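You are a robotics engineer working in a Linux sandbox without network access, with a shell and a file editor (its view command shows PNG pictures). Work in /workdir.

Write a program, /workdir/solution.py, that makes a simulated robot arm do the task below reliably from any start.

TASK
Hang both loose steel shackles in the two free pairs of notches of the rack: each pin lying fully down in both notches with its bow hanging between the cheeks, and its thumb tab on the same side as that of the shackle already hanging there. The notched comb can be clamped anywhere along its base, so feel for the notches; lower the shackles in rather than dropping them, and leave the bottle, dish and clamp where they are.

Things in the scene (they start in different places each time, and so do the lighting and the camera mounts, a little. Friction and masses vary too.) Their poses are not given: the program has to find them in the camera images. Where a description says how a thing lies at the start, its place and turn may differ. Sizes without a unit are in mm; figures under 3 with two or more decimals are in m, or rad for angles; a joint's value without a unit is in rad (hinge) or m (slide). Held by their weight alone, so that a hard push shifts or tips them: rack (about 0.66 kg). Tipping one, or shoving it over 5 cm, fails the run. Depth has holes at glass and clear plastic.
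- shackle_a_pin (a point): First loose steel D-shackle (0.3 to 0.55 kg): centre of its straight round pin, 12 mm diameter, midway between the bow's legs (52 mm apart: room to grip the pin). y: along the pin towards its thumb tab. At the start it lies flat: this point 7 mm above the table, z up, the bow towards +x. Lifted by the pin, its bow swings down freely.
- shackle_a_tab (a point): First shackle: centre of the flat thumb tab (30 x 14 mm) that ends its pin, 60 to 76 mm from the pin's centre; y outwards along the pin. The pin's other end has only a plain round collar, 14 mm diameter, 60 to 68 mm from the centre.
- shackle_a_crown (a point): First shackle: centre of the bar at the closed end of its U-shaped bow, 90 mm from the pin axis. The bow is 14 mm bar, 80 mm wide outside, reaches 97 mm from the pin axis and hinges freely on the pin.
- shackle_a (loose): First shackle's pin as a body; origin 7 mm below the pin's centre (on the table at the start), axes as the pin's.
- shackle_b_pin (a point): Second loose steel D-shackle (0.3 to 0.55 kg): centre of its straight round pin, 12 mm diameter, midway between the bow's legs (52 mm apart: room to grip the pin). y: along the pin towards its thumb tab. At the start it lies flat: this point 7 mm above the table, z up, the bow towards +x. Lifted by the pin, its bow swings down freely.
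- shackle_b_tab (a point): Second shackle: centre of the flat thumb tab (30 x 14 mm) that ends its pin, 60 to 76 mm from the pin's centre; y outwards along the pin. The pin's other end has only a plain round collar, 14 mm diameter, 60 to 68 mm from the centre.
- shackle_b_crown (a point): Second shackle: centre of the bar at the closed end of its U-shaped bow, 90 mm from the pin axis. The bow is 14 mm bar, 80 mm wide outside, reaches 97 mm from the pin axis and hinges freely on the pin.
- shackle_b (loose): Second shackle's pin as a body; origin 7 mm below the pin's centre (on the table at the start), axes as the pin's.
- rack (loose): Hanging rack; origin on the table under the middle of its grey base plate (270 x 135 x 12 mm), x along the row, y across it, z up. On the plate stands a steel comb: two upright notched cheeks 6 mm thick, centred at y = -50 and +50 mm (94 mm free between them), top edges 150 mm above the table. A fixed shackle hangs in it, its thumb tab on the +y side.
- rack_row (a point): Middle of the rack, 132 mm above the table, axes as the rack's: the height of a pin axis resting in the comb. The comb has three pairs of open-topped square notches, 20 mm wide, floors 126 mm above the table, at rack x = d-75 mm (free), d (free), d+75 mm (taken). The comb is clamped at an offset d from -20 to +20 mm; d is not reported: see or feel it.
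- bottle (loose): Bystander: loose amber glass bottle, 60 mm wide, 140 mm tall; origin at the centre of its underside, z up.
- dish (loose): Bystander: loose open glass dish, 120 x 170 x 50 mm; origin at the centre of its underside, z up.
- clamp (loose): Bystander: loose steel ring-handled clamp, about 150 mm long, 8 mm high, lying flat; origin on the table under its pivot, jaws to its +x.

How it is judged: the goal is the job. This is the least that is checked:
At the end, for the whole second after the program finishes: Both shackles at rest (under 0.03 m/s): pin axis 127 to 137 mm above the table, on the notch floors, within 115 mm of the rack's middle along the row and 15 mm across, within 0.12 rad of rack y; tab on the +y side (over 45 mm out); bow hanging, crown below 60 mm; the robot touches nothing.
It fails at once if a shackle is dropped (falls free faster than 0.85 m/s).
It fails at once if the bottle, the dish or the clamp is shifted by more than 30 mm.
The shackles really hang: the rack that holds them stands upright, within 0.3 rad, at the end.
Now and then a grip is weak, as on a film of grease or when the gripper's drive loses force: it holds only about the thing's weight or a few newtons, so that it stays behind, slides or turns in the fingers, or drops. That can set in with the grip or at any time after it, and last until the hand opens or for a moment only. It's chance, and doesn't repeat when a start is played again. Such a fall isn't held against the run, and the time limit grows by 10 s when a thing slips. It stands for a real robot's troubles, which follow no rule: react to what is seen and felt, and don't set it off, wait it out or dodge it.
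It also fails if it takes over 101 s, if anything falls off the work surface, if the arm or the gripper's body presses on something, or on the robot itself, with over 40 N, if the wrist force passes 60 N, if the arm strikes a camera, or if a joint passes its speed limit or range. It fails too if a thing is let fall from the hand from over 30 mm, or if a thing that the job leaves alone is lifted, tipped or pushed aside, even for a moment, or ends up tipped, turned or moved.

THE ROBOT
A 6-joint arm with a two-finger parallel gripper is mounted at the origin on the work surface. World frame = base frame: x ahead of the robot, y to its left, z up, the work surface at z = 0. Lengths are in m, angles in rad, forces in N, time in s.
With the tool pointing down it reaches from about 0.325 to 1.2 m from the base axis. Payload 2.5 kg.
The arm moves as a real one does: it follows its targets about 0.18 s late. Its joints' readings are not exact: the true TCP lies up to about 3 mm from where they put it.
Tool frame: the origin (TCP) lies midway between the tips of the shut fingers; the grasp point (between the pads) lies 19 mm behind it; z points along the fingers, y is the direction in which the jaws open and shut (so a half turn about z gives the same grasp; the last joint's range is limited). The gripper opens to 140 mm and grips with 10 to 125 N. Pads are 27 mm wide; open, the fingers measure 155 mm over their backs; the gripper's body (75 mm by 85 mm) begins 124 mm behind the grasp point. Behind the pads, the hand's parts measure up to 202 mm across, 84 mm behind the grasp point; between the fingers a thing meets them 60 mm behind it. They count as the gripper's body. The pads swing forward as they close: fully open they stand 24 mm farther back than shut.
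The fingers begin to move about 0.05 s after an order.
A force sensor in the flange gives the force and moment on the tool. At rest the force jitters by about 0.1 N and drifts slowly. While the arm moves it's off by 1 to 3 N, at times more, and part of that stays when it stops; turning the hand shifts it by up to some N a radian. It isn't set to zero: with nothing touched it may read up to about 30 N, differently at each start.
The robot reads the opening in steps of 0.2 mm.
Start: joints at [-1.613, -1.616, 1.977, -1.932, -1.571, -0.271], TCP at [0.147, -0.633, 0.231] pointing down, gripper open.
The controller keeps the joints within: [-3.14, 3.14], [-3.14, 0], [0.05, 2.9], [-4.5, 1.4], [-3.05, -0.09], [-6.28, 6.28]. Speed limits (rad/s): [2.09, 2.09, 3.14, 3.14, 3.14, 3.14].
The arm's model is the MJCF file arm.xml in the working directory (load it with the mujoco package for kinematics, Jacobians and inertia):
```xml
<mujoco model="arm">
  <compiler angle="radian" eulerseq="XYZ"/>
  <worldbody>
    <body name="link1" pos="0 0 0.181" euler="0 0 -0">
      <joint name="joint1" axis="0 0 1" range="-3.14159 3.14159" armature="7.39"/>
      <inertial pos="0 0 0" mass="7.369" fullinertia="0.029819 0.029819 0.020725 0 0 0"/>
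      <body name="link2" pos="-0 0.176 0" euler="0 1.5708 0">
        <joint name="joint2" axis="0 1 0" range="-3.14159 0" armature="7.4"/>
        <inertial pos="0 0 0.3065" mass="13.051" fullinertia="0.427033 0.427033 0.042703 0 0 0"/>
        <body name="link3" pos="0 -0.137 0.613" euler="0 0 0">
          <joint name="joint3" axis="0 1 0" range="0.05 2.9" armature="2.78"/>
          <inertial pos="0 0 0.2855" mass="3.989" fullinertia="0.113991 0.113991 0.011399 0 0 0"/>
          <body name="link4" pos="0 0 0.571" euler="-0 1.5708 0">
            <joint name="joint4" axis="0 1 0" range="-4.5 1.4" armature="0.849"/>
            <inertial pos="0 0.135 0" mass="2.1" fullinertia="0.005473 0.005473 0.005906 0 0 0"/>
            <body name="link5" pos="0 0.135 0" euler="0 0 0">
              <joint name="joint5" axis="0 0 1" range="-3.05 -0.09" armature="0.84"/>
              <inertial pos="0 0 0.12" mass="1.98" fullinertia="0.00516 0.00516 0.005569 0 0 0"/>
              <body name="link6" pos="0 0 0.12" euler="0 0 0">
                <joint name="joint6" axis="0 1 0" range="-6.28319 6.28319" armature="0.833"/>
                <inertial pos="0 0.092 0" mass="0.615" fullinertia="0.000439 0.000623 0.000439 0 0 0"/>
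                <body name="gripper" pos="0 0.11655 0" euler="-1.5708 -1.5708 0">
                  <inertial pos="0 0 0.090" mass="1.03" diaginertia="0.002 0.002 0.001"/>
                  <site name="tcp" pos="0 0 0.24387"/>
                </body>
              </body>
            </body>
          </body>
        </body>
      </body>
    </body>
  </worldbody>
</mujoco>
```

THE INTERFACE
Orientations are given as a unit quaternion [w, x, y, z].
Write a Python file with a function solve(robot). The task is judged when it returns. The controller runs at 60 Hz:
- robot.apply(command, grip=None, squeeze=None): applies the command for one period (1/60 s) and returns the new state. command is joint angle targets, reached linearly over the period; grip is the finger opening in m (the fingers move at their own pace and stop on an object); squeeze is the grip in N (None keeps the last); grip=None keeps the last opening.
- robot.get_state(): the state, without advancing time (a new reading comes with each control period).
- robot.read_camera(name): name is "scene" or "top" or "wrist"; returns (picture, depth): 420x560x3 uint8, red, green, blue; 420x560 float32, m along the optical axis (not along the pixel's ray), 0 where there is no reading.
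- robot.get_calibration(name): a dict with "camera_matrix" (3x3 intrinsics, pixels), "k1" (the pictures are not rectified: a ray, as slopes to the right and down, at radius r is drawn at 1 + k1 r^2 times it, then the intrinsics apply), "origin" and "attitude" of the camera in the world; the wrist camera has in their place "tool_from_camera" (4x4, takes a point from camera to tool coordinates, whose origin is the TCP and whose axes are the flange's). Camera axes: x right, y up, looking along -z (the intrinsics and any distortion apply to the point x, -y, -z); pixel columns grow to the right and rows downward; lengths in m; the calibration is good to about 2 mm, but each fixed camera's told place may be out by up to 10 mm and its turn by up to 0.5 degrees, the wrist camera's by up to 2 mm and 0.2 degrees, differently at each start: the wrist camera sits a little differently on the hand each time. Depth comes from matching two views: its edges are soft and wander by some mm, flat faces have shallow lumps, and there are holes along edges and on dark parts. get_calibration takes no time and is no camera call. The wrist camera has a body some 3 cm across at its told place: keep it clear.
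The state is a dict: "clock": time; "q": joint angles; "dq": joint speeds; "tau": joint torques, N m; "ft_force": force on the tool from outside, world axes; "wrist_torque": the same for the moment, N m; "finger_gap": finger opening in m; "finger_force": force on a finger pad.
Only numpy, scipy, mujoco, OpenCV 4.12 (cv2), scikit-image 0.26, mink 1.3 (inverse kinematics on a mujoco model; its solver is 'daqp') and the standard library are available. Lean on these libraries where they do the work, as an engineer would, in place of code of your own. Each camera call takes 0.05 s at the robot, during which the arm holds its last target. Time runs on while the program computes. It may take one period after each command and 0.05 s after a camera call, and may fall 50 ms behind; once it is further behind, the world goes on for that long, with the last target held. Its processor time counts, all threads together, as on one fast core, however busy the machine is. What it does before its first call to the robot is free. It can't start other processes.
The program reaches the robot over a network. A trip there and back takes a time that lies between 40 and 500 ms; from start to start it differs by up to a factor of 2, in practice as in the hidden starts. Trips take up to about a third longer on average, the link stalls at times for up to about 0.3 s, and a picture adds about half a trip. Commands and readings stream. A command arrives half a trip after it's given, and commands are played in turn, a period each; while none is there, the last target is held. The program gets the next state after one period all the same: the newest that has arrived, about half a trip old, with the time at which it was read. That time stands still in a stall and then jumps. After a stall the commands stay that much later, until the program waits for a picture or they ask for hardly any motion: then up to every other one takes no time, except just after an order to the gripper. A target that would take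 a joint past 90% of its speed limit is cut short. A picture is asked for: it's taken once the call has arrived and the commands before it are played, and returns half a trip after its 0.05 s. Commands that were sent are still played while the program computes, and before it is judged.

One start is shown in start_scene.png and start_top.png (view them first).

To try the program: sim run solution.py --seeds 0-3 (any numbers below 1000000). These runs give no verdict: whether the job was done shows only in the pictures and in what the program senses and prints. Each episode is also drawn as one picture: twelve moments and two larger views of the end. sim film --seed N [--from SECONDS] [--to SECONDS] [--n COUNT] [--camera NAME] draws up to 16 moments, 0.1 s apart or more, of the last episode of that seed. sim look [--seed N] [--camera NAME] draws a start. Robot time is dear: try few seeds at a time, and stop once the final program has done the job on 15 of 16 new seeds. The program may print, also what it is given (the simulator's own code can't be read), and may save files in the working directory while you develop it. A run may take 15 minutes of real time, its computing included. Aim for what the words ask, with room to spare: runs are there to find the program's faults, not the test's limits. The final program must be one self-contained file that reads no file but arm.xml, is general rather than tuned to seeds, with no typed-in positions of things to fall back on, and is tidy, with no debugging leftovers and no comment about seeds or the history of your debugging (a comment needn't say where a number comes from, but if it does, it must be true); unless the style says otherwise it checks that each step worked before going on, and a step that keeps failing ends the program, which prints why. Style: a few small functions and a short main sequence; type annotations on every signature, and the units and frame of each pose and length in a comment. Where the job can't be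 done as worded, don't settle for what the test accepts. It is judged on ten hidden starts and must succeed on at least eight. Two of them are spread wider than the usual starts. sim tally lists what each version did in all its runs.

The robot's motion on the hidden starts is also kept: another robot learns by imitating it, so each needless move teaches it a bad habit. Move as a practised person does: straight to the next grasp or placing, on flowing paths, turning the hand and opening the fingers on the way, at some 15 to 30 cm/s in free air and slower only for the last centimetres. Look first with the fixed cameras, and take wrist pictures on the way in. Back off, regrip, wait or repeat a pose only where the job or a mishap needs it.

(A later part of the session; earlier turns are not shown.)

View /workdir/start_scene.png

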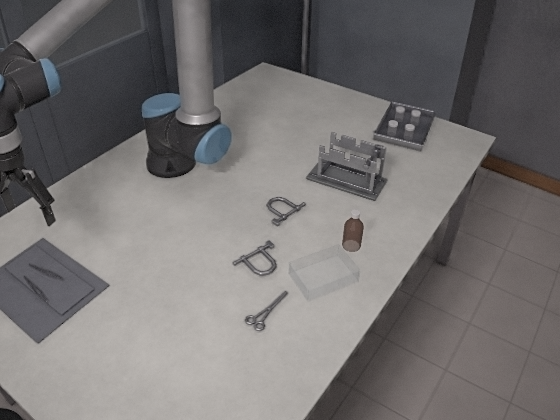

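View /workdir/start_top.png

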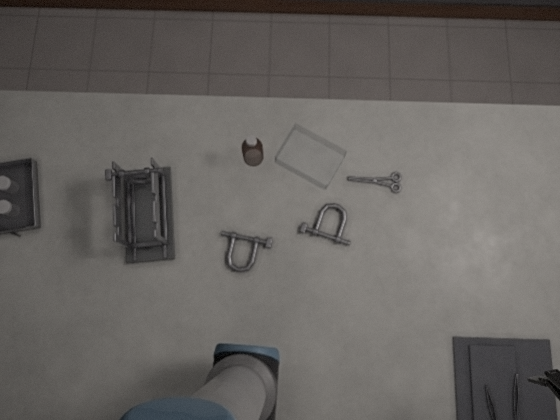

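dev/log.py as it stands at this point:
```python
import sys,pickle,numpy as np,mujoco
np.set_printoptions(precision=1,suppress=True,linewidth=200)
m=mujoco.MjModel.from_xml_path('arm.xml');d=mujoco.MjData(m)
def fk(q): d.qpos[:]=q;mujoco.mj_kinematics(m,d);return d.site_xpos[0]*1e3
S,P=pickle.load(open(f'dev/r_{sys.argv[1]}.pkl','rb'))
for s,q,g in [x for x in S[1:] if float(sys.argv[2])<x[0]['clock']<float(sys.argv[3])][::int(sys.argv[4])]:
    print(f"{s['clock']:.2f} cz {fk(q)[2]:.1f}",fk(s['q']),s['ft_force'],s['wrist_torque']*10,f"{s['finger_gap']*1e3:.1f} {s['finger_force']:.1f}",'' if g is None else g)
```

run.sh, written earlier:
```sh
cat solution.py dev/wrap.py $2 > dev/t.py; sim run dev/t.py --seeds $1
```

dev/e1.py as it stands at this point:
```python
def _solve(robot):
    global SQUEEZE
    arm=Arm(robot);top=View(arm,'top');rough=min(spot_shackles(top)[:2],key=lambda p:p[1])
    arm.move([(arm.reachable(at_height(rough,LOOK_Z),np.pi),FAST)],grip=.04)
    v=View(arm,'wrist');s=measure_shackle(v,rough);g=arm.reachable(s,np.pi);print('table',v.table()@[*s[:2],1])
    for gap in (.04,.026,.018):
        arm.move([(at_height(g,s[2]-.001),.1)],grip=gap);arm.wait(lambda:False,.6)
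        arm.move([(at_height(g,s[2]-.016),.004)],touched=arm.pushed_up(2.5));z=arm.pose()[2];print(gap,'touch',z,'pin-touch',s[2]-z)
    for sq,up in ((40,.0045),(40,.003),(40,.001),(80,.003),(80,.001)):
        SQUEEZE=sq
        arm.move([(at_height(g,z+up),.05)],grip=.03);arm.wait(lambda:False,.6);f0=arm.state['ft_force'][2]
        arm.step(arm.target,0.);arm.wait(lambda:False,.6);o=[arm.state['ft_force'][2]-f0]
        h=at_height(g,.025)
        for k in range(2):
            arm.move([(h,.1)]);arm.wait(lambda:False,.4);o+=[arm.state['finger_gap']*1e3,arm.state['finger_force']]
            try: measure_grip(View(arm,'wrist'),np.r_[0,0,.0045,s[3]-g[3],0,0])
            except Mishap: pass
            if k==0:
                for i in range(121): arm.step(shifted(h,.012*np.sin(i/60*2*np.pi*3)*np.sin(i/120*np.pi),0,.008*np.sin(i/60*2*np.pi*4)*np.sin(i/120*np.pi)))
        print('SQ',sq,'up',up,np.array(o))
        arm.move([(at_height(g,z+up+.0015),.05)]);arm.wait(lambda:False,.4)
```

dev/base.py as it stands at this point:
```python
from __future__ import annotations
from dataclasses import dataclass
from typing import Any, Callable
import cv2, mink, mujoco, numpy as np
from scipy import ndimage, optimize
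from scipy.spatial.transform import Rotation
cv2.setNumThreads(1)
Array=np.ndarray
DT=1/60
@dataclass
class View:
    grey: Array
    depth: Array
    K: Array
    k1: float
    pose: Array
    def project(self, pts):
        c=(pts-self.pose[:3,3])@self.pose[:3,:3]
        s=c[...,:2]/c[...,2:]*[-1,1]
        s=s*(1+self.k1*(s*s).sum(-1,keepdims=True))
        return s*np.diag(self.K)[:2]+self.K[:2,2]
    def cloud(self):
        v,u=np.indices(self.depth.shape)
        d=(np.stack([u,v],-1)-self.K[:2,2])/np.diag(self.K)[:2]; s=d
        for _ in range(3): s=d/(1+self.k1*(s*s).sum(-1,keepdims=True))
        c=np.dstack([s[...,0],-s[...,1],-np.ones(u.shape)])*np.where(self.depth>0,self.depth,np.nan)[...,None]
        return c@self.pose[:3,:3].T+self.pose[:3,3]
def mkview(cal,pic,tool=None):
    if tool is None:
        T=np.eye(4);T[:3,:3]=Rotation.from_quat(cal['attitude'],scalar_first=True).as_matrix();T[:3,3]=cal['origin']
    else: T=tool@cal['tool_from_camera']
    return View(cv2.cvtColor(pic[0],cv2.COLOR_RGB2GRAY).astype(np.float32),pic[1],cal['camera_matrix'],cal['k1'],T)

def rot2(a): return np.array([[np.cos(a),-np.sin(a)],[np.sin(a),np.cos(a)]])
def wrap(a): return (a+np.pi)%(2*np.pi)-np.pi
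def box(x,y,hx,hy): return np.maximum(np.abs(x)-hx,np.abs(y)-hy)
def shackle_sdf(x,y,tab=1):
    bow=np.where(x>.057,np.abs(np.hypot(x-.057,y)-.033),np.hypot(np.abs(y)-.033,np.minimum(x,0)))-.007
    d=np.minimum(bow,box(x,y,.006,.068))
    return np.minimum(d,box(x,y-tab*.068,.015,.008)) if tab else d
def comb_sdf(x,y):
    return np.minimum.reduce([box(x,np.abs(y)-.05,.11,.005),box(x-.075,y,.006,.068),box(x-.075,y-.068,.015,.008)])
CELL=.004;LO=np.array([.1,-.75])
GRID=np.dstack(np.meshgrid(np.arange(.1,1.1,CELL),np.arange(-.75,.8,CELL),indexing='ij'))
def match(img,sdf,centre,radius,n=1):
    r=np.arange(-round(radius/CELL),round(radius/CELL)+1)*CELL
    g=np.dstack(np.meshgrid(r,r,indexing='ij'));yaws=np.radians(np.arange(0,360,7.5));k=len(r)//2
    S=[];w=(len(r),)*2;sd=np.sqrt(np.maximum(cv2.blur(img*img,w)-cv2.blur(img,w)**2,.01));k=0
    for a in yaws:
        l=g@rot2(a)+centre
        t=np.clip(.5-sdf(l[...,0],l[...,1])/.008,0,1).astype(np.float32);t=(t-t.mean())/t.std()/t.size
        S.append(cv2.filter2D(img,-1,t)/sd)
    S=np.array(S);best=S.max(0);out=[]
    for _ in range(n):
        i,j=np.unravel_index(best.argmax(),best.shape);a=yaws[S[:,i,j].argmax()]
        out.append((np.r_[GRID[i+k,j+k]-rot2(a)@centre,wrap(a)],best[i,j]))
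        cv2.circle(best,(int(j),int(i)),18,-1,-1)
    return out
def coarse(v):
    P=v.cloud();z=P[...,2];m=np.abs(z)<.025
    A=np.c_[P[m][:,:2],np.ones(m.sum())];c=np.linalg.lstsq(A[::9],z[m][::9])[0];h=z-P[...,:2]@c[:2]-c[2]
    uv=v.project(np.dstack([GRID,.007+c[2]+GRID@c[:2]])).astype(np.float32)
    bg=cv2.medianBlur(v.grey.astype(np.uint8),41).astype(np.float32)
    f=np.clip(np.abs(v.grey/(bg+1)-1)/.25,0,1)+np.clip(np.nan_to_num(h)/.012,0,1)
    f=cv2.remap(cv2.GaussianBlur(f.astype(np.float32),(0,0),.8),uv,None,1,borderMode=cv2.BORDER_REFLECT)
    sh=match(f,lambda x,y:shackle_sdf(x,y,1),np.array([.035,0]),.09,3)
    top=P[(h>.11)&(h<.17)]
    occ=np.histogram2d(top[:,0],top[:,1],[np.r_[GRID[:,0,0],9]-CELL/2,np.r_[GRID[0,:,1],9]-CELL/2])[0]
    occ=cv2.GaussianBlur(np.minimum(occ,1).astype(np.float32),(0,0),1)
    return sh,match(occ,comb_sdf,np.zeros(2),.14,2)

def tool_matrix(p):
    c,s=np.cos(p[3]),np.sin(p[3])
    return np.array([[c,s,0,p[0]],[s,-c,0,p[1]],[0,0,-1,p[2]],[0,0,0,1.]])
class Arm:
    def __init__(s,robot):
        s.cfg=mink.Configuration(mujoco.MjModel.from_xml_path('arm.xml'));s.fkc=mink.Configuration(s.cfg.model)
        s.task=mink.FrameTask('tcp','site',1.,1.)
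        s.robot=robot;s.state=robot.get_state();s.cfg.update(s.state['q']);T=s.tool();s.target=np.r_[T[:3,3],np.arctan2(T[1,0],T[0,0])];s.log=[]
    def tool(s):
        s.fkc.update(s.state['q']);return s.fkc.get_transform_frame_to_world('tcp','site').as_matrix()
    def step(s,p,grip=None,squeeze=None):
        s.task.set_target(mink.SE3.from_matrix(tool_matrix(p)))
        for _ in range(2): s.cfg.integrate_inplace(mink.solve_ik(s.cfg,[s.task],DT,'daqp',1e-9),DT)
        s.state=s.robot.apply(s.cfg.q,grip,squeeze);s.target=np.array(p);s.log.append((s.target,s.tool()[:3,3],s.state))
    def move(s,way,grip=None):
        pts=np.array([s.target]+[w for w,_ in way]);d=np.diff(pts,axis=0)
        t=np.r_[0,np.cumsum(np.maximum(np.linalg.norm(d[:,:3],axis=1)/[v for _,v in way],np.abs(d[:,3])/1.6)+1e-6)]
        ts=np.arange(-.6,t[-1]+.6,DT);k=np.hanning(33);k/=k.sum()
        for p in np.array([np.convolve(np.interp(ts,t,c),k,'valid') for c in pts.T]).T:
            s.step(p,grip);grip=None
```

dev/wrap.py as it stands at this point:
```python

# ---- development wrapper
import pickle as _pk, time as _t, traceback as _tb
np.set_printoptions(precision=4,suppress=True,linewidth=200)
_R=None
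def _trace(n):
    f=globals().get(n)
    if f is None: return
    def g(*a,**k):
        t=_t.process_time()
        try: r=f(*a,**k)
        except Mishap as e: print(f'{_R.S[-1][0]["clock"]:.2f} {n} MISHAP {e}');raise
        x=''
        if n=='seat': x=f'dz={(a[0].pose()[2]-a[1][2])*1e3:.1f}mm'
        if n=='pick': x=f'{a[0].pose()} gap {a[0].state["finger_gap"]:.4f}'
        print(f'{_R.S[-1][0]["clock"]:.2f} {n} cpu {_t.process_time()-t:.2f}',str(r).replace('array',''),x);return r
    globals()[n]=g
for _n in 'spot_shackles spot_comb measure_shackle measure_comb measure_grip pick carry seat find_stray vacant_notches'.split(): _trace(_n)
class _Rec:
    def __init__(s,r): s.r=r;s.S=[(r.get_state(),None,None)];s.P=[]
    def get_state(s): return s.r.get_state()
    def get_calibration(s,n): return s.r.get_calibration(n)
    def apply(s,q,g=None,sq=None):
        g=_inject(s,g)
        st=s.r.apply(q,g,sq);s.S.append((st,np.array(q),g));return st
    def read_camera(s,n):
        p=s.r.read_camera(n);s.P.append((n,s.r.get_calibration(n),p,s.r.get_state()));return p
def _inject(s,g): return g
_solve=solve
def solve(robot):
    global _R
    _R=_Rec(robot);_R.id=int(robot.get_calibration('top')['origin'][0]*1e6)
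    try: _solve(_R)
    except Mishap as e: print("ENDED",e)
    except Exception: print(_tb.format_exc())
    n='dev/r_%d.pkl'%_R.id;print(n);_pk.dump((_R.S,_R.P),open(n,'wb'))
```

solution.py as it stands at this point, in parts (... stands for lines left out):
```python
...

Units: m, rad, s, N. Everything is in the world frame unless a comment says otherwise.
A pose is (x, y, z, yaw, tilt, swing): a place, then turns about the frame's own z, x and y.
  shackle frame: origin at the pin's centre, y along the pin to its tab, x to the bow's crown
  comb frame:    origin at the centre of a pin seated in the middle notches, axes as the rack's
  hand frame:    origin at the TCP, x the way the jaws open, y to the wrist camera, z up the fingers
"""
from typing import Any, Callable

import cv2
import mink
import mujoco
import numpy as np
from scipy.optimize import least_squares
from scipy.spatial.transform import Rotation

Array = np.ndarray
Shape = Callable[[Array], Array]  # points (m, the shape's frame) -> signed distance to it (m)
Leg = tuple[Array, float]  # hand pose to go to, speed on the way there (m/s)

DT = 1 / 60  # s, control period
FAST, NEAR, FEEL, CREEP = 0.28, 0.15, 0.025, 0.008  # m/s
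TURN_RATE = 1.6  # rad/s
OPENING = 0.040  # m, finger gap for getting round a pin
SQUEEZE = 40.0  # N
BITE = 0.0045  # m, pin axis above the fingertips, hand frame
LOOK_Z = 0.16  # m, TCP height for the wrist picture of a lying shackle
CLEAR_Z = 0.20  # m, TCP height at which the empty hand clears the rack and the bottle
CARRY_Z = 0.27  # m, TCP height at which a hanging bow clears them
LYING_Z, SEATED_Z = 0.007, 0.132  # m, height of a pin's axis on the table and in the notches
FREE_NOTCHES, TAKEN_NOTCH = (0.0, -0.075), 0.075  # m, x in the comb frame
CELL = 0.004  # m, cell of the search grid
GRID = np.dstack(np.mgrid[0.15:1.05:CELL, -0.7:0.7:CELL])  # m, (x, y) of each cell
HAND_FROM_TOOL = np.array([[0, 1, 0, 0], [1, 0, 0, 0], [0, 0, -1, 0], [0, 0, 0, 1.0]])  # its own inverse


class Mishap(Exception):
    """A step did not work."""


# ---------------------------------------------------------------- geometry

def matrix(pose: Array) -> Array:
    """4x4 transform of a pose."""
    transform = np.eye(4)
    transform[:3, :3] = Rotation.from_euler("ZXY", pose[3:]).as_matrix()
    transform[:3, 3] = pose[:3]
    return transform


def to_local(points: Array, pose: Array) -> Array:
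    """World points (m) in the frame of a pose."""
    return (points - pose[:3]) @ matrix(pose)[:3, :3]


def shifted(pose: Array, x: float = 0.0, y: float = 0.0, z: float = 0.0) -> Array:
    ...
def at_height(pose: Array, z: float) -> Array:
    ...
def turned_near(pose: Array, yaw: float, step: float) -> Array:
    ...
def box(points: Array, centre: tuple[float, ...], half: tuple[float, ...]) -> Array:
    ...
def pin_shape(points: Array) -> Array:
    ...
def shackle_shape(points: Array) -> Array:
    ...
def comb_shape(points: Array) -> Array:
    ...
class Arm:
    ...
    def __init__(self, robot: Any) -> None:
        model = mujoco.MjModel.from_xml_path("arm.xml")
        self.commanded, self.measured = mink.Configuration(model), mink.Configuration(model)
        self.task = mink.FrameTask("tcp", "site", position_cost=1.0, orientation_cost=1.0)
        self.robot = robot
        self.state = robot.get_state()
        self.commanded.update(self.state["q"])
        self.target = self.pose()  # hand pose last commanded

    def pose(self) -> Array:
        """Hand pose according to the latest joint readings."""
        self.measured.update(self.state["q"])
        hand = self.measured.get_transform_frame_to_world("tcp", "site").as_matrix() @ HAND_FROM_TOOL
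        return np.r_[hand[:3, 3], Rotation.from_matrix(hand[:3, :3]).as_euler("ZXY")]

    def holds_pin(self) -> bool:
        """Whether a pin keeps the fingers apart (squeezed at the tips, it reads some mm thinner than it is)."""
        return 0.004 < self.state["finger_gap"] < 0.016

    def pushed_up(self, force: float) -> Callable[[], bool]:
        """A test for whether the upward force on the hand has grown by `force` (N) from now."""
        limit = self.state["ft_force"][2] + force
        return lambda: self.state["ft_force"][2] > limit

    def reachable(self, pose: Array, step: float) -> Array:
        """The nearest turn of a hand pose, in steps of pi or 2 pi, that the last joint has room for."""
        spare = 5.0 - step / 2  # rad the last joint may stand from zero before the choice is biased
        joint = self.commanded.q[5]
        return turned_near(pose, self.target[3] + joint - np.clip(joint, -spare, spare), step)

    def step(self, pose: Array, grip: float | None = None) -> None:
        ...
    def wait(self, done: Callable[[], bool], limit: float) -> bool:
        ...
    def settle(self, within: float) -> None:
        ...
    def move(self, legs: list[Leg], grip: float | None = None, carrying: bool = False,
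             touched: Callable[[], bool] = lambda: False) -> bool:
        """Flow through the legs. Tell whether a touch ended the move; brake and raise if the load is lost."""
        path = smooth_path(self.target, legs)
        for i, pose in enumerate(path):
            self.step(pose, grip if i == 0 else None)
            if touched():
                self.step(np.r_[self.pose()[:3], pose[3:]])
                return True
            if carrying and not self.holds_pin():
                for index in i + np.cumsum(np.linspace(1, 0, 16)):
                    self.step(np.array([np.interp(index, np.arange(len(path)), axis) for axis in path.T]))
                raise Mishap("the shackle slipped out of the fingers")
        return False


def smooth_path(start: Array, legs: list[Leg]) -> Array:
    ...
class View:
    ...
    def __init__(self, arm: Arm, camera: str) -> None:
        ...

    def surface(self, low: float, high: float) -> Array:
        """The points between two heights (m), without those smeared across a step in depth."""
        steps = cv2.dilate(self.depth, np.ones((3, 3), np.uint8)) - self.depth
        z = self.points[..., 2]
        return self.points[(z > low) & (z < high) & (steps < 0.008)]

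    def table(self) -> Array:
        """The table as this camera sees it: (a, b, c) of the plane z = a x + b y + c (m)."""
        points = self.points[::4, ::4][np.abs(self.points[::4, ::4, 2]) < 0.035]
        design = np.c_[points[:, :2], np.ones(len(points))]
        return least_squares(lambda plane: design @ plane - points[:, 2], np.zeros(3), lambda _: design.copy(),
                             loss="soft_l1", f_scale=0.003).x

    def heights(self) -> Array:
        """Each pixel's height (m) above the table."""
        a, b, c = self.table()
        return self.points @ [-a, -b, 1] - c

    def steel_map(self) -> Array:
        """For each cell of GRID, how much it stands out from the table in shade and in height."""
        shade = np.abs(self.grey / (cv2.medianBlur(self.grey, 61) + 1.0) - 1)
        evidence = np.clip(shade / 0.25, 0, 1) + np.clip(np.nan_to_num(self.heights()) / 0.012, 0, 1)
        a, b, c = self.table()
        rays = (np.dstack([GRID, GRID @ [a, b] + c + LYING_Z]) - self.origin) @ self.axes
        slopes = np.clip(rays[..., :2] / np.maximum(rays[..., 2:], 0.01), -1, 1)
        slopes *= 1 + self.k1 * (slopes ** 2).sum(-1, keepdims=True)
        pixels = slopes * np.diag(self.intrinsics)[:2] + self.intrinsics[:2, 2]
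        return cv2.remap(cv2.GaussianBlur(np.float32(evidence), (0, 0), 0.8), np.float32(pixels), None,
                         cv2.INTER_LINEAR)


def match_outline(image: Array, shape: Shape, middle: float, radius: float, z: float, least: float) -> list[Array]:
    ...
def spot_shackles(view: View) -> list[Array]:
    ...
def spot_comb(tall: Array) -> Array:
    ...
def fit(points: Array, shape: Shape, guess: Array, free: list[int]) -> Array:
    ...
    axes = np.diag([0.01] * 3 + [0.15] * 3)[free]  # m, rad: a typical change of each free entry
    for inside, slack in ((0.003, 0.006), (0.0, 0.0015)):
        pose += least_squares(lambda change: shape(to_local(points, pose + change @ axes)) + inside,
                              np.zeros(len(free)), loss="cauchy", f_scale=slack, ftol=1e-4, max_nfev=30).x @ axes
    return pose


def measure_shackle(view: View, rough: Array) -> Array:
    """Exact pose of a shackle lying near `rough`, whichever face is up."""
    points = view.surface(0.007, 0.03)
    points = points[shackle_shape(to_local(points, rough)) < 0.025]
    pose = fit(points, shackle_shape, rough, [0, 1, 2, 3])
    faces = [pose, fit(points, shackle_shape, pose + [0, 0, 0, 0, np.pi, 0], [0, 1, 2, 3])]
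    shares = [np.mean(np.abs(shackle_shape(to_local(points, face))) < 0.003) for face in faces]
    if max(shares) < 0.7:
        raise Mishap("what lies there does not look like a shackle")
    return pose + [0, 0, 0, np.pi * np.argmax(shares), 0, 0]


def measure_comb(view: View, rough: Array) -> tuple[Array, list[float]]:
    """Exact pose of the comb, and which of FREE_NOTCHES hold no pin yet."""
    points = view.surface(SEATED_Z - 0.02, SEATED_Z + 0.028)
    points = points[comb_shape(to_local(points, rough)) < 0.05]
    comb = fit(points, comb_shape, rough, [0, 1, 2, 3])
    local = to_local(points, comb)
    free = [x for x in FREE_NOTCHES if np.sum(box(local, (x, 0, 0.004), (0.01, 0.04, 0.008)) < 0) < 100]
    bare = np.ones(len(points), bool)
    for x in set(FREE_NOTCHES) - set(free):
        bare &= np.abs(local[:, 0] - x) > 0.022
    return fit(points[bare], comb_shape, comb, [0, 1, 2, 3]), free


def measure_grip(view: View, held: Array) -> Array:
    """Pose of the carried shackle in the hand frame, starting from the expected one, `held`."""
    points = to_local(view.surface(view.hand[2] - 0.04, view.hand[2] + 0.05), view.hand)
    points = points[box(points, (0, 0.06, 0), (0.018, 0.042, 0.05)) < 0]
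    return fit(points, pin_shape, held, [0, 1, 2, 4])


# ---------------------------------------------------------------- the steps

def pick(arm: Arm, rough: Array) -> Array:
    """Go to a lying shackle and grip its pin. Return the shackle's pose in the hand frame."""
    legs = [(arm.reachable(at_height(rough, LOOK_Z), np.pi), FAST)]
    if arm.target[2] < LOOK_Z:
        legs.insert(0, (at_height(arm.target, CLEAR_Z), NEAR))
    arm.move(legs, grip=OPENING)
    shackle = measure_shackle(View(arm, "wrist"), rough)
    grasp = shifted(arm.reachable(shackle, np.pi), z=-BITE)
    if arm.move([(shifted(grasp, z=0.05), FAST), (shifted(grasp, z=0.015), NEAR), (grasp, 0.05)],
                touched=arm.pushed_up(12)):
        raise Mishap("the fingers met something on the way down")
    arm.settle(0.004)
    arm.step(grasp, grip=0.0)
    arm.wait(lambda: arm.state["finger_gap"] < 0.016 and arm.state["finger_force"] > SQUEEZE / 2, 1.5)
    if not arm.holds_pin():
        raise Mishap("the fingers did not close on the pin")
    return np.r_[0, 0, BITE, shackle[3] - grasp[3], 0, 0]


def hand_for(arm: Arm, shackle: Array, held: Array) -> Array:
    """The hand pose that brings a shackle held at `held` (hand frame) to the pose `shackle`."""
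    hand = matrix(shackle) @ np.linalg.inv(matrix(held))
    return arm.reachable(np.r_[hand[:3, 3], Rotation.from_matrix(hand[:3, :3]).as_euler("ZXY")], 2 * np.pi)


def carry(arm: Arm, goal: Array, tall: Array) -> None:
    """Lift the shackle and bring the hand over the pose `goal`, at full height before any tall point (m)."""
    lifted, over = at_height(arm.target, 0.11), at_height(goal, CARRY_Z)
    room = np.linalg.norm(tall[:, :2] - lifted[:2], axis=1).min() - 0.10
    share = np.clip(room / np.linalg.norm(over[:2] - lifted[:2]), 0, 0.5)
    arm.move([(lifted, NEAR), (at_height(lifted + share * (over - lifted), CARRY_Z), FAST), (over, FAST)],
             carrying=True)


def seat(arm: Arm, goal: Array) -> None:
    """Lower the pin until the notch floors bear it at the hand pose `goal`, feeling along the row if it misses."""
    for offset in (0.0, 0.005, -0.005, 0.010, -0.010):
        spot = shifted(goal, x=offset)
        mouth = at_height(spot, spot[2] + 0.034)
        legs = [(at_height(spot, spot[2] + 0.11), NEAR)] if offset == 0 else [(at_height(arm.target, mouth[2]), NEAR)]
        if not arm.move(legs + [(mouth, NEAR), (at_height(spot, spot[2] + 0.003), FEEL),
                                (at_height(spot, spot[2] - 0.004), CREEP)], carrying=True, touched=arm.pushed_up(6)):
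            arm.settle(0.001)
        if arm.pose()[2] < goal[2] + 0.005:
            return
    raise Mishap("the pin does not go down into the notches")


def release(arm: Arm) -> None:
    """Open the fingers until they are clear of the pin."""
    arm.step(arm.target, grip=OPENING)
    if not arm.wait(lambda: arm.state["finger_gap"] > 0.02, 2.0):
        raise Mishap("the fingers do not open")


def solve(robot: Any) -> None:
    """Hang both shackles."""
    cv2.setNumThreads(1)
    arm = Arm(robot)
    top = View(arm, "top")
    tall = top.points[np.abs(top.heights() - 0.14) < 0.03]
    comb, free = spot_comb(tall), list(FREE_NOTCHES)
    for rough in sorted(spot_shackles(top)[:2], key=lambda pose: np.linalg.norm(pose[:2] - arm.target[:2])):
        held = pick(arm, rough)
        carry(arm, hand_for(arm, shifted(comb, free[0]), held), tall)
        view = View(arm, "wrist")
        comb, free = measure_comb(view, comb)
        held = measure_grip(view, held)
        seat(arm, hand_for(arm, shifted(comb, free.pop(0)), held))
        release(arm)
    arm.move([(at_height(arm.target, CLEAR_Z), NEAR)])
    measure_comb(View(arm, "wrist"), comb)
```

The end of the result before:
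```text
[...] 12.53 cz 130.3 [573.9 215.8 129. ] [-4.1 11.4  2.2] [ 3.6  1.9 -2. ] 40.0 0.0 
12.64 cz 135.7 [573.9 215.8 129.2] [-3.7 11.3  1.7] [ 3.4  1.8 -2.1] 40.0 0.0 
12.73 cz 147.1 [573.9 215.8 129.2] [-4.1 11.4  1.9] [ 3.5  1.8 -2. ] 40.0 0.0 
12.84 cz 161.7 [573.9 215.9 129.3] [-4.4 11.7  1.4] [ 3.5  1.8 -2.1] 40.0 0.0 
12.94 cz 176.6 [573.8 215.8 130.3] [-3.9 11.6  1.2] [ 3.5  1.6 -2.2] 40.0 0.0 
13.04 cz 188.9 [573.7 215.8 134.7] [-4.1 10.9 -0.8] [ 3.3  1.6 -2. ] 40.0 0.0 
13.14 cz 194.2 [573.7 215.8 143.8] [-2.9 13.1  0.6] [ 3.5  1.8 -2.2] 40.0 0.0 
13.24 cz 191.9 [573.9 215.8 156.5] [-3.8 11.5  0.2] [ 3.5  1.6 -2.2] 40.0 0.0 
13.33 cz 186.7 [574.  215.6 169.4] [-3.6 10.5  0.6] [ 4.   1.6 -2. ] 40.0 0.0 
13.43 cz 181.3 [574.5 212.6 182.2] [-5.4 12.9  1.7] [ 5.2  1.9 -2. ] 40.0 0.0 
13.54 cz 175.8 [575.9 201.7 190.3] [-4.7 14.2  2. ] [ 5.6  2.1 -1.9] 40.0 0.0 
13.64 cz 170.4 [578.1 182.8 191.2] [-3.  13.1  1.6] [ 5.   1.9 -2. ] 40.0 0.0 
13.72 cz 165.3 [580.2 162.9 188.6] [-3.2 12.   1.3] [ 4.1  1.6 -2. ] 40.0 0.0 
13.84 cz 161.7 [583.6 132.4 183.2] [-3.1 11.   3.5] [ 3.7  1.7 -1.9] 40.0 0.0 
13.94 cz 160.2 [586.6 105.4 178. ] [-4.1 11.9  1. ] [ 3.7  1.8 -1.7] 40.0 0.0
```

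```bash
cd /workdir; mkdir -p dev/old; cp dev/r_*.pkl dev/old; python - <<'E'
s=open('dev/e1.py').read()
s=s.replace("(.04,.026,.018)","(.04,.03,.009)")
s=s.replace("""        arm.move([(at_height(g,s[2]-.001),.1)],grip=gap);arm.wait(lambda:False,.6)
        arm.move([(at_height(g,s[2]-.016),.004)],touched=arm.pushed_up(2.5));z=arm.pose()[2];print(gap,'touch',z,'pin-touch',s[2]-z)
""","""        t=np.r_[shifted(s,-.05)[:3],g[3:]]
        arm.move([(at_height(t,.02),.1),(at_height(t,s[2]-.002),.1)]);arm.step(arm.target,gap);arm.wait(lambda:False,.6)
        arm.move([(at_height(t,s[2]-.016),.008)],touched=arm.pushed_up(3));z=arm.pose()[2];print(arm.state['clock'],gap,'touch',z,'pin-touch',s[2]-z)
        arm.step(at_height(t,z+.002));arm.wait(lambda:False,.8)
    arm.move([(at_height(t,.04),.1),(at_height(g,.04),.1)]);arm.step(arm.target,.03);arm.wait(lambda:False,.4)
""")
open('dev/e1.py','w').write(s)
E
sh dev/run.sh 6,4 dev/e1.py; python dev/log.py 332993 5.6 7.6 3
```

```text
seed 6: stopped at 7.41 s: the force at the wrist passed 60 N (7.41 s, 0.18 s of it while the program computed)
  peaks (forces smoothed over 0.04 s; joint_speed as a share of its limit): {'wrist_N': 62.32, 'joint_speed': 0.23}
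  printed:
    0.00 spot_shackles cpu 0.08 [([ 0.4217, -0.3934,  0.007 ,  0.3927,  0.    ,  0.    ]), ([0.5958, 0.0149, 0.007 , 2.8798, 0.    , 0.    ])] 
    2.52 measure_shackle cpu 0.05 [ 0.4178 -0.3911  0.0087  0.3925  0.      0.    ] 
    table 0.0023035372535100793
    7.2833 0.04 touch -0.002693756916858081 pin-touch 0.01139736390171827
seed 4: stopped at 6.92 s: the force at the wrist passed 60 N (6.92 s, 0.17 s of it while the program computed)
  peaks (forces smoothed over 0.04 s; joint_speed as a share of its limit): {'wrist_N': 60.48, 'joint_speed': 0.26}
  printed:
    0.00 spot_shackles cpu 0.08 [([ 0.4247, -0.2554,  0.007 , -3.0107,  0.    ,  0.    ]), ([ 0.5022, -0.1133,  0.007 ,  0.6545,  0.    ,  0.    ])] 
    2.66 measure_shackle cpu 0.05 [ 0.4286 -0.2629  0.0043 -3.0688  0.      0.    ] 
    table -0.002214614015975116
    6.7917 0.04 touch -0.0026529814380170935 pin-touch 0.006928364346615519
seed 4 drawn, picture: /workdir/pics/film_27_4.png
seed 6 drawn, picture: /workdir/pics/film_27_6.png
2 run
5.62 cz 96.7 [ 417.5 -391.1   48.1] [-4.5 13.7 -0.7] [ 4.1  0.9 -3.8] 8.4 40.2 
5.67 cz 104.2 [ 417.5 -391.2   55.5] [-5.  12.6 -0.5] [ 4.2  0.9 -3.7] 8.4 40.2 
5.71 cz 111.7 [ 417.6 -391.2   61.6] [-5.2 12.9 -1.7] [ 3.9  0.8 -3.8] 8.4 40.2 
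5.76 cz 119.2 [ 417.6 -391.2   69.1] [-7.  13.1 -1.3] [ 4.   1.1 -3.8] 8.4 40.2 
5.82 cz 126.7 [ 417.6 -391.    77.8] [-6.4 12.1 -1.4] [ 3.4  0.9 -3.7] 8.4 40.2 
5.87 cz 134.2 [ 417.8 -390.4   85.3] [-5.1 12.5 -2.9] [ 2.8  0.5 -3.8] 8.4 40.1 
5.92 cz 141.8 [ 418.2 -388.9   92.7] [-5.5 11.4 -3.1] [ 1.7  1.7 -3.7] 8.4 40.1 
5.94 cz 149.3 [ 418.5 -387.7   96.5] [-6.3 12.1 -2.7] [ 0.9  2.8 -3.8] 8.4 40.1 
6.02 cz 156.8 [ 420.1 -381.4  107.7] [-7.3  9.5 -3.1] [-0.5  5.2 -3.7] 8.4 40.1 
6.07 cz 164.4 [ 421.9 -374.9  115.3] [-7.4 10.4 -1.7] [-0.1  5.3 -3.7] 8.4 40.1 
6.12 cz 171.9 [ 424.1 -366.8  122.8] [-7.6 10.1 -2. ] [ 0.6  4.6 -3.6] 8.4 40.1 
6.17 cz 179.4 [ 426.7 -357.3  130.4] [-6.3 11.3 -3.4] [ 1.7  3.6 -3.6] 8.4 40.1 
6.22 cz 186.9 [ 429.5 -347.   137.9] [-6.7 12.4 -1.2] [ 2.7  2.3 -3.6] 8.4 40.1 
6.27 cz 194.5 [ 432.4 -336.3  145.4] [-5.4 12.5 -1. ] [ 3.5  1.2 -3.5] 8.4 40.1 
6.32 cz 202.0 [ 435.4 -325.2  153. ] [-4.8 13.2 -3.3] [ 3.8  0.5 -3.6] 8.4 40.1 
6.37 cz 209.5 [ 438.4 -314.   160.5] [-5.2 12.4 -2.6] [ 3.9  0.4 -3.5] 8.4 40.1 
6.42 cz 217.1 [ 441.4 -302.8  168. ] [-4.8 13.4 -1.8] [ 3.6  1.  -3.2] 8.4 40.1 
6.46 cz 224.6 [ 443.9 -293.3  174.3] [-5.1 12.  -3.7] [ 3.5  1.4 -3.5] 8.4 40.1 
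6.51 cz 232.1 [ 446.9 -281.9  181.8] [-5.3 13.5 -4.2] [ 3.4  2.3 -3.5] 8.4 40.1 
6.57 cz 239.6 [ 450.4 -268.6  190.6] [-5.8 10.5 -3.1] [ 3.4  2.7 -3.4] 8.4 40.1 
6.60 cz 247.1 [ 452.4 -261.   195.6] [-5.7 10.  -3.8] [ 3.1  2.9 -3.4] 8.4 40.1 
6.67 cz 254.0 [ 456.4 -245.8  205.6] [-5.6 11.3 -3. ] [ 3.3  2.8 -3.4] 8.4 40.1 
6.72 cz 260.0 [ 459.5 -234.4  213.1] [-5.  13.1 -2.3] [ 3.5  2.3 -3.2] 8.4 40.1 
6.76 cz 264.7 [ 462.  -224.9  219.4] [-4.3 12.4 -4.1] [ 3.5  2.1 -3.2] 8.4 40.1 
6.81 cz 267.7 [ 465.  -213.5  226.9] [-3.2 12.1 -0.3] [ 3.6  1.6 -3.3] 8.4 40.1 
6.84 cz 269.3 [ 467.  -205.9  231.9] [-4.1 12.1 -1.4] [ 3.6  1.5 -3.2] 8.4 40.1 
6.89 cz 269.9 [ 470.1 -194.5  239.3] [-5.  10.6 -2.6] [ 3.6  1.4 -3.1] 8.4 40.1 
6.96 cz 270.0 [ 474.2 -179.1  248.5] [-4.9 12.2 -0.1] [ 3.3  1.6 -3.1] 8.4 40.1 
7.02 cz 270.0 [ 477.9 -165.3  255.5] [-5.4 11.8 -1.4] [ 3.   2.1 -3. ] 8.4 40.1 
7.06 cz 270.0 [ 480.6 -155.2  259.6] [-5.4 12.4 -0. ] [ 2.8  2.2 -3. ] 8.4 40.1 
7.11 cz 270.0 [ 483.9 -142.7  263.4] [-6.1 13.  -0.4] [ 2.8  2.5 -2.9] 8.4 40.1 
7.14 cz 270.0 [ 486.1 -134.2  265.2] [-4.  12.  -1.3] [ 3.   2.5 -3. ] 8.4 40.1 
7.19 cz 270.0 [ 489.6 -121.2  267.1] [-4.1 11.7 -3. ] [ 3.   2.5 -2.7] 8.4 40.1 
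7.27 cz 270.0 [ 494.7 -101.3  268.6] [-5.1 12.7 -3.1] [ 3.3  2.3 -2.9] 8.4 40.1 
7.32 cz 270.0 [498.3 -87.9 269.1] [-5.1 13.4 -1.1] [ 3.5  2.1 -2.9] 8.4 40.1 
7.37 cz 270.0 [501.8 -74.5 269.3] [-4.8 12.  -1.3] [ 3.5  1.9 -2.8] 8.4 40.1 
7.42 cz 270.0 [505.3 -61.  269.4] [-4.4 13.7 -1.2] [ 3.5  1.7 -2.7] 8.4 40.1 
7.47 cz 270.0 [508.9 -47.5 269.5] [-3.8 10.2 -2.3] [ 3.5  1.9 -2.5] 8.4 40.1 
7.52 cz 270.0 [512.4 -34.  269.6] [-4.5 10.2 -4.4] [ 3.4  1.7 -2.7] 8.4 40.1 
7.57 cz 270.0 [516.  -20.5 269.6] [-5.5 10.  -3.3] [ 3.4  2.  -2.5] 8.4 40.1
```

```bash
cd /workdir; python - <<'E'
s=open('solution.py').read()
def rep(a,b):
    global s
    assert s.count(a)==1,a
    s=s.replace(a,b)
rep("from typing import Any, Callable\n","from dataclasses import dataclass\nfrom functools import cached_property\nfrom typing import Any, Callable\n")
rep("0.28, 0.15, 0.025, 0.008","0.28, 0.16, 0.02, 0.006")
rep("BITE = 0.0045  # m, pin axis above the fingertips, hand frame","BITE = 0.0065  # m, z of the gripped pin's axis in the hand frame")
rep("CELL = 0.004 ","MISHAPS = 4  # how many are made good before giving up\nCELL = 0.004 ")
rep('''    """A step did not work."""
''','''    """A step did not work."""


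@dataclass
class Scene:
    """What is known of the things on the table."""
    comb: Array  # pose
    tall: Array  # m, points on the tops of the rack and the bottle
    lying: list[Array]  # rough poses of the shackles still to fetch, next first
    free: list[float]  # m, x in the comb frame of the notches still to fill, next first
    unsure: bool = False  # whether something has happened that calls for a new look
''')
a=s.index("    def pushed_up");b=s.index("    def reachable")
s=s[:a]+'''    def lift_force(self) -> float:
        """Upward force on the hand (N), with the sensor's offset still in it."""
        return self.state["ft_force"][2]

'''+s[b:]
a=s.index("    def table(");b=s.index("    def steel_map")
s=s[:a]+'''    @cached_property
    def table(self) -> Array:
        """The table as this camera sees it: (a, b, c) of the plane z = a x + b y + c (m)."""
        points = self.points[::6, ::6][np.abs(self.points[::6, ::6, 2]) < 0.035]
        design = np.c_[points[:, :2], np.ones(len(points))]
        return least_squares(lambda plane: design @ plane - points[:, 2], [0, 0, np.median(points[:, 2])],
                             loss="cauchy", f_scale=0.002).x

    def height(self, points: Array) -> Array:
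        """Height (m) above the table of points seen by this camera, which cancels most of its depth error."""
        return points[..., 2] - points[..., :2] @ self.table[:2] - self.table[2]

'''+s[b:]
rep("self.heights()","self.height(self.points)")
rep('''        a, b, c = self.table()
        rays = (np.dstack([GRID, GRID @ [a, b] + c + LYING_Z])''','''        rays = (np.dstack([GRID, GRID @ self.table[:2] + self.table[2] + LYING_Z])''')
s=s[:s.index("def measure_shackle")]+'''def measure_shackle(view: View, rough: Array) -> Array:
    """Exact pose of a shackle's pin, lying near `rough` with either face up."""
    points = view.surface(0.0, 0.05)
    points = points[view.height(points) > LYING_Z]
    points = points[shackle_shape(to_local(points, rough)) < 0.025]
    level = fit(points, shackle_shape, rough, [0, 1, 2, 3])
    faces = [fit(points, shackle_shape, level + [0, 0, 0, turn, 0, turn], [0, 1, 2, 3, 4, 5]) for turn in (0, np.pi)]
    shares = [np.mean(np.abs(shackle_shape(to_local(points, face))) < 0.003) for face in faces]
    if max(shares) < 0.5:
        raise Mishap("what lies there does not look like a shackle")
    pose = faces[np.argmax(shares)]
    return np.r_[pose[:2], max(view.height(pose[:3]), LYING_Z), pose[3], pose[4] * (abs(pose[4]) > 0.04), 0]


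def measure_comb(view: View, rough: Array) -> tuple[Array, list[float]]:
    """Exact pose of the comb, and the x (m, comb frame) of each pin across it other than the fixed one."""
    points = view.surface(SEATED_Z - 0.02, SEATED_Z + 0.038)
    points = points[comb_shape(to_local(points, rough)) < 0.05]
    comb = fit(points, comb_shape, rough, [0, 1, 2, 3])
    local = to_local(points, comb)
    between = np.sort(local[box(local, (-0.025, 0, 0.02), (0.08, 0.038, 0.02)) < 0, 0])
    pins = [np.median(run) for run in np.split(between, np.flatnonzero(np.diff(between) > 0.003) + 1) if len(run) > 150]
    bare = points[np.all(np.abs(local[:, :1] - pins) > 0.022, axis=1)]
    comb = fit(bare, comb_shape, comb, [0, 1, 2, 3])
    if np.mean(np.abs(comb_shape(to_local(bare, comb))) < 0.003) < 0.6:
        raise Mishap("the rack is not as it was, or something lies on it")
    return comb, pins


def measure_pin(view: View, comb: Array, x: float) -> Array:
    """Exact pose of the pin that lies across the comb at about x (m, comb frame)."""
    points = view.surface(comb[2] - 0.002, comb[2] + 0.04)
    local = to_local(points, comb)
    points = points[box(local[:, :2], (x, 0), (0.02, 0.042)) < 0]
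    return fit(points, pin_shape, at_height(shifted(comb, x), np.median(points[:, 2]) - 0.005), [0, 1, 2, 3, 4])


def measure_grip(view: View, held: Array) -> Array:
    """Pose of the carried shackle in the hand frame, from the half of its pin on the camera's side."""
    points = to_local(view.surface(view.hand[2] - 0.03, view.hand[2] + 0.05), view.hand)
    return fit(points[box(points, (0, 0.06, 0), (0.018, 0.042, 0.05)) < 0], pin_shape, held, [0, 1, 2, 4])


# ---------------------------------------------------------------- finding the next shackle

def survey(arm: Arm) -> Scene:
    """First look, with the top camera."""
    view = View(arm, "top")
    tall = view.points[np.abs(view.height(view.points) - 0.14) < 0.03]
    lying = sorted(spot_shackles(view)[:len(FREE_NOTCHES)], key=lambda pose: apart(pose, arm.target))
    return Scene(spot_comb(tall), tall, lying, list(FREE_NOTCHES))


def check_rack(view: View, scene: Scene) -> list[Array]:
    """Note which notches still lack a seated pin. Return the poses of pins that lie on the comb unseated."""
    scene.comb, places = measure_comb(view, scene.comb)
    scene.free, perched = list(FREE_NOTCHES), []
    for x in places:
        pin = measure_pin(view, scene.comb, x)
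        if pin[2] - scene.comb[2] < 0.006:
            scene.free = [notch for notch in scene.free if abs(notch - x) > 0.015]
        else:
            perched.append(pin)
    return perched


def note_lying(view: View, scene: Scene) -> bool:
    """Put newly seen shackles first in line. Tell whether there is now one for each free notch."""
    for pose in spot_shackles(view):
        if len(scene.lying) < len(scene.free) and all(apart(pose, known) > 0.04 for known in scene.lying):
            scene.lying.insert(0, pose)
    return len(scene.lying) >= len(scene.free)


def search_table(arm: Arm, scene: Scene, view: View) -> None:
    """Look for missing shackles in the wrist picture, then with the fixed cameras, last with the arm aside."""
    if note_lying(view, scene) or any(note_lying(View(arm, camera), scene) for camera in ("top", "scene")):
        return
    if not scene.lying:
        arm.move([(np.r_[arm.home[:3], arm.target[3:]], FAST)])
        note_lying(View(arm, "top"), scene)
    if not scene.lying:
        raise Mishap("a shackle is neither on the table nor across the comb")


def next_shackle(arm: Arm, scene: Scene) -> tuple[Array, View] | None:
    """Go above the next shackle. Return its exact pose and the picture of it, or None if both are seen hanging."""
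    by_rack = apart(arm.target, scene.comb) < 0.16
    height = CLEAR_Z if by_rack else LOOK_Z
    rise = [(at_height(arm.target, height), NEAR)] if arm.target[2] < height else []
    if scene.unsure or not scene.lying:
        arm.move(rise)
        view, rise, scene.unsure = View(arm, "wrist"), [], False
        if by_rack and (perched := check_rack(view, scene)):
            return perched[0], view
        if not scene.free:
            return None
        search_table(arm, scene, view)
        if apart(scene.lying[0], arm.target) < 0.02:
            return measure_shackle(view, scene.lying.pop(0)), view
    rough = scene.lying.pop(0)
    height = CLEAR_Z if apart(scene.tall, rough).min() < 0.06 else LOOK_Z
    arm.move(rise + [(arm.reachable(at_height(rough, height), np.pi), FAST)], grip=OPENING)
    view = View(arm, "wrist")
    return measure_shackle(view, rough), view


# ---------------------------------------------------------------- handling it

def grip(arm: Arm, shackle: Array, view: View) -> Array:
    """Go down to the shackle at this pose and grip its pin. Return its pose in the hand frame."""
    grasp = shifted(arm.reachable(shackle, np.pi), z=-BITE)
    around = view.surface(0.0, view.hand[2] - 0.01)
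    around = to_local(around[view.height(around) > 0.005], grasp)
    around[:, 0] = np.abs(around[:, 0])
    if sum(np.sum(box(around, centre, half) < 0) for centre, half in HAND_BOXES) > 100:
        raise Mishap("there is no room for the hand round the pin")
    idle = arm.lift_force()
    if arm.move([(shifted(grasp, z=0.05), FAST), (shifted(grasp, z=0.012), NEAR), (grasp, 0.05)],
                touched=lambda: arm.lift_force() > idle + 12):
        raise Mishap("the fingers met something on the way down")
    arm.settle(0.004)
    arm.step(grasp, grip=0.0)
    arm.wait(lambda: arm.state["finger_gap"] < 0.016 and arm.state["finger_force"] > SQUEEZE / 2, 1.0)
    if not arm.holds_pin():
        raise Mishap("the fingers did not close on the pin")
    return np.r_[0, 0, BITE, shackle[3] - grasp[3], 0, 0]


def hand_at_notch(arm: Arm, scene: Scene, held: Array) -> Array:
    """The hand pose that seats a shackle, held at `held` (hand frame), in the next free notches."""
    hand = matrix(shifted(scene.comb, scene.free[0])) @ np.linalg.inv(matrix(held))
    return arm.reachable(pose_of(hand), 2 * np.pi)


def carry(arm: Arm, goal: Array, tall: Array) -> None:
    """Lift the shackle and bring the hand over the pose `goal`, at full height before any tall point (m)."""
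    lifted, over = at_height(arm.target, max(arm.target[2], 0.10)), at_height(goal, CARRY_Z)
    share = np.clip((apart(tall, lifted).min() - 0.10) / max(apart(over, lifted), 0.01), 0, 0.5)
    arm.move([(lifted, NEAR), (at_height(lifted + share * (over - lifted), CARRY_Z), FAST), (over, FAST)],
             carrying=True)


def lower(arm: Arm, goal: Array) -> float:
    """Lower the shackle to the hand pose `goal` until something bears it. Return how far short it stopped (m)."""
    idle, z = arm.lift_force(), goal[2]

    def borne() -> bool:
        return arm.lift_force() > idle + (3.5 if arm.pose()[2] < z + 0.004 else 7.0)

    profile = [(0.11, NEAR), (0.034, NEAR), (0.003, FEEL), (-0.004, CREEP)]  # m above the goal, m/s
    legs = [(at_height(goal, min(z + above, arm.target[2])), speed) for above, speed in profile]
    if not arm.move(legs, carrying=True, touched=borne) and not arm.wait(borne, 0.8):
        raise Mishap("nothing bears the pin where the notch floors should be")
    return arm.pose()[2] - z


def seat(arm: Arm, goal: Array) -> None:
    """Seat the pin at the hand pose `goal`; if it lands on the cheeks' top edges, feel along the row."""
    for offset in (0.0, 0.005, -0.005, 0.010, -0.010):  # m along the row
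        short = lower(arm, shifted(goal, offset))
        if short < 0.008:
            return
        arm.move([(at_height(arm.target, goal[2] + max(short + 0.004, 0.03)), NEAR)], carrying=True)
        if short > 0.035:
            raise Mishap("the bow does not go down between the cheeks")
    raise Mishap("the pin does not go down into the notches")


def release(arm: Arm) -> None:
    """Open the fingers until they are clear of the pin."""
    arm.step(arm.target, grip=OPENING)
    if not arm.wait(lambda: arm.state["finger_gap"] > 0.018, 2.0):
        raise Mishap("the fingers do not open")


def hang(arm: Arm, scene: Scene, held: Array) -> None:
    """Carry the shackle, held at `held` (hand frame), to the rack, see both in one picture, seat it and let go."""
    carry(arm, hand_at_notch(arm, scene, held), scene.tall)
    view = View(arm, "wrist")
    if not arm.holds_pin():
        raise Mishap("the shackle slipped out of the fingers")
    scene.comb, _ = measure_comb(view, scene.comb)
    seat(arm, hand_at_notch(arm, scene, measure_grip(view, held)))
    release(arm)
    scene.free.pop(0)


def solve(robot: Any) -> None:
    """Hang both shackles; after a mishap, look again and carry on from what is there."""
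    cv2.setNumThreads(1)
    arm, scene, held = Arm(robot), None, None
    for _ in range(MISHAPS + 1):
        try:
            scene = scene or survey(arm)
            if held is not None and arm.holds_pin():
                hang(arm, scene, held)
            elif scene.unsure:
                release(arm)
            while found := next_shackle(arm, scene):
                held = grip(arm, *found)
                hang(arm, scene, held)
            print("Both shackles hang in their notches.")
            return
        except Mishap as mishap:
            print(f"Mishap: {mishap}.")
            if scene:
                scene.unsure = True
    print("Giving up after the mishaps above: the job is not done.")
'''
rep('''def to_local(''','''def pose_of(transform: Array) -> Array:
    """Pose of a 4x4 transform."""
    return np.r_[transform[:3, 3], Rotation.from_matrix(transform[:3, :3]).as_euler("ZXY")]


def apart(places: Array, pose: Array) -> Array:
    """Level distance (m) from a pose to another one, or to each of some points."""
    return np.linalg.norm(places[..., :2] - pose[:2], axis=-1)


def to_local(''')
rep('''        hand = self.measured.get_transform_frame_to_world("tcp", "site").as_matrix() @ HAND_FROM_TOOL
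        return np.r_[hand[:3, 3], Rotation.from_matrix(hand[:3, :3]).as_euler("ZXY")]
''','''        return pose_of(self.measured.get_transform_frame_to_world("tcp", "site").as_matrix() @ HAND_FROM_TOOL)
''')
rep("        self.target = self.pose()  # hand pose last commanded","        self.home = self.target = self.pose()  # hand poses: at the start, and last commanded")
rep("        path = smooth_path(self.target, legs)","        path = smooth_path(self.target, legs) if legs else []")
rep("HAND_FROM_TOOL = ","""HAND_BOXES = (((0.022, 0, 0.04), (0.008, 0.015, 0.04)),  # m, hand frame: centre and half size of a finger
              ((0, 0, 0.14), (0.07, 0.025, 0.07)))  # and of the linkage above
HAND_FROM_TOOL = """)
open('solution.py','w').write(s)
w=open('dev/wrap.py').read()
w=w.replace("pick carry seat find_stray vacant_notches","grip carry lower measure_pin").replace("n=='pick'","n=='grip'")
w=w.replace("st=s.r.apply(q,g,sq);","""st=s.r.apply(q,g,sq)
        if st['ft_force'][2]-s.S[0][0]['ft_force'][2]>35 and len(s.S)%3==0: print('  F',st['clock'],st['ft_force']-s.S[0][0]['ft_force'])
        """)
open('dev/wrap.py','w').write(w)
E
cat > dev/e2.py <<'E'
_seat=seat
def seat(arm,goal):
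    _R.n=getattr(_R,'n',0)+1
    _seat(arm,shifted(goal,.011 if _R.n==1 else -.006))
E
sh dev/run.sh 6,7 dev/e2.py | grep -v spot_
```

```text
seed 6: ran (33.79 s, 1.6 s of it while the program computed)
  peaks (forces smoothed over 0.04 s; joint_speed as a share of its limit): {'wrist_N': 25.6, 'joint_speed': 0.57}
  printed:
    2.68 measure_shackle cpu 0.11 [ 0.4176 -0.3912  0.007   0.3902  0.      0.    ] 
    4.82 grip cpu 0.16 [0.     0.     0.0065 3.1416 0.     0.    ] [ 0.4176 -0.3913  0.0006 -2.7513  0.0001 -0.0001] gap 0.0088
    8.34 carry cpu 0.30 None 
    8.59 measure_comb cpu 0.09 (([ 0.5742,  0.2166,  0.1334, -0.0846,  0.    ,  0.    ]), []) 
    8.59 measure_grip cpu 0.02 [ 0.0001 -0.0002  0.0072  3.1416 -0.0076  0.    ] 
    10.85 lower cpu 0.18 0.023048845726429096 
    12.39 lower cpu 0.09 0.02220316702102071 
    15.57 lower cpu 0.28 -0.0005693062989393649 
    18.13 measure_shackle cpu 0.09 [ 0.5926  0.0195  0.007   2.9084 -0.      0.    ] 
    20.33 grip cpu 0.12 [0.     0.     0.0065 6.2832 0.     0.    ] [ 0.5928  0.0194  0.0008  2.9084 -0.      0.0005] gap 0.0088
    23.58 carry cpu 0.21 None 
    23.88 measure_comb cpu 0.10 (([ 0.5634,  0.2193,  0.1328, -0.098 ,  0.    ,  0.    ]), [np.float64(0.0037309676579502546)]) 
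    23.88 measure_grip cpu 0.02 [ 0.0004 -0.0015  0.0077  6.2832 -0.0091  0.    ] 
    26.12 lower cpu 0.17 0.02262491021440538 
    28.94 lower cpu 0.25 0.0005153603973082899 
    30.32 measure_comb MISHAP the rack is not as it was, or something lies on it
    Mishap: the rack is not as it was, or something lies on it.
    30.72 measure_comb MISHAP the rack is not as it was, or something lies on it
    Mishap: the rack is not as it was, or something lies on it.
    31.16 measure_comb MISHAP the rack is not as it was, or something lies on it
    Mishap: the rack is not as it was, or something lies on it.
    31.57 measure_comb MISHAP the rack is not as it was, or something lies on it
    Mishap: the rack is not as it was, or something lies on it.
    31.98 measure_comb MISHAP the rack is not as it was, or something lies on it
    Mishap: the rack is not as it was, or something lies on it.
    Giving up after the mishaps above: the job is not done.
    dev/r_332993.pkl
seed 7: ran (30.74 s, 1.16 s of it while the program computed)
  peaks (forces smoothed over 0.04 s; joint_speed as a share of its limit): {'wrist_N': 59.64, 'joint_speed': 0.39}
  printed:
    2.74 measure_shackle cpu 0.10 [ 0.4904 -0.4015  0.007   0.0141 -0.      0.    ] 
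    4.83 grip cpu 0.16 [0.     0.     0.0065 3.1416 0.     0.    ] [ 0.4904 -0.4016  0.0007 -3.1275  0.0001  0.    ] gap 0.0088
    8.62 carry cpu 0.29 None 
    8.86 measure_comb cpu 0.09 (([ 0.4911,  0.3067,  0.13  , -0.1917,  0.    ,  0.    ]), []) 
    8.86 measure_grip cpu 0.02 [-0.0007  0.0002  0.005   3.1416 -0.0008  0.    ] 
    11.02 lower cpu 0.17 0.02430214637263131 
    12.53 lower cpu 0.09 0.024256819244666605 
      F 12.6917 [-12.2581  -5.3817  46.4714]
      F 12.7333 [-12.4919  -6.0257  53.7363]
      F 12.775 [-11.1148  -6.4764  59.0842]
      F 12.85 [ 0.5925 -0.639  38.7523]
    15.53 lower cpu 0.26 0.0003645688814988557 
    18.26 measure_shackle cpu 0.10 [ 0.5269 -0.0294  0.007  -3.2089 -0.      0.    ] 
    20.33 grip cpu 0.12 [0.     0.     0.0065 0.     0.     0.    ] [ 0.5269 -0.0294  0.0006  3.0743  0.     -0.0001] gap 0.0099
    23.29 carry cpu 0.17 None 
    23.60 measure_comb cpu 0.10 (([ 0.4857,  0.3074,  0.13  , -0.2017,  0.    ,  0.    ]), [np.float64(-0.003035326047259314)]) 
    23.60 measure_grip cpu 0.02 [-0.001  -0.0006  0.0055  0.     -0.0143  0.    ] 
    27.13 lower cpu 0.29 0.0011188037274259821 
    28.55 measure_comb MISHAP the rack is not as it was, or something lies on it
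    Mishap: the rack is not as it was, or something lies on it.
    28.94 measure_comb cpu 0.10 (([ 0.4846,  0.307 ,  0.1299, -0.2047,  0.    ,  0.    ]), [np.float64(-0.07975257077927872), np.float64(-0.003047199274112058)]) 
    28.94 measure_pin cpu 0.02 [ 0.4072  0.3227  0.1305 -0.2023 -0.0112  0.    ] 
    28.94 measure_pin cpu 0.03 [ 0.484   0.3078  0.1303 -0.1844 -0.0057  0.    ] 
    Both shackles hang in their notches.
    dev/r_320892.pkl
seed 6 drawn, picture: /workdir/pics/film_29_6.png
seed 7 drawn, picture: /workdir/pics/film_29_7.png
2 run
```

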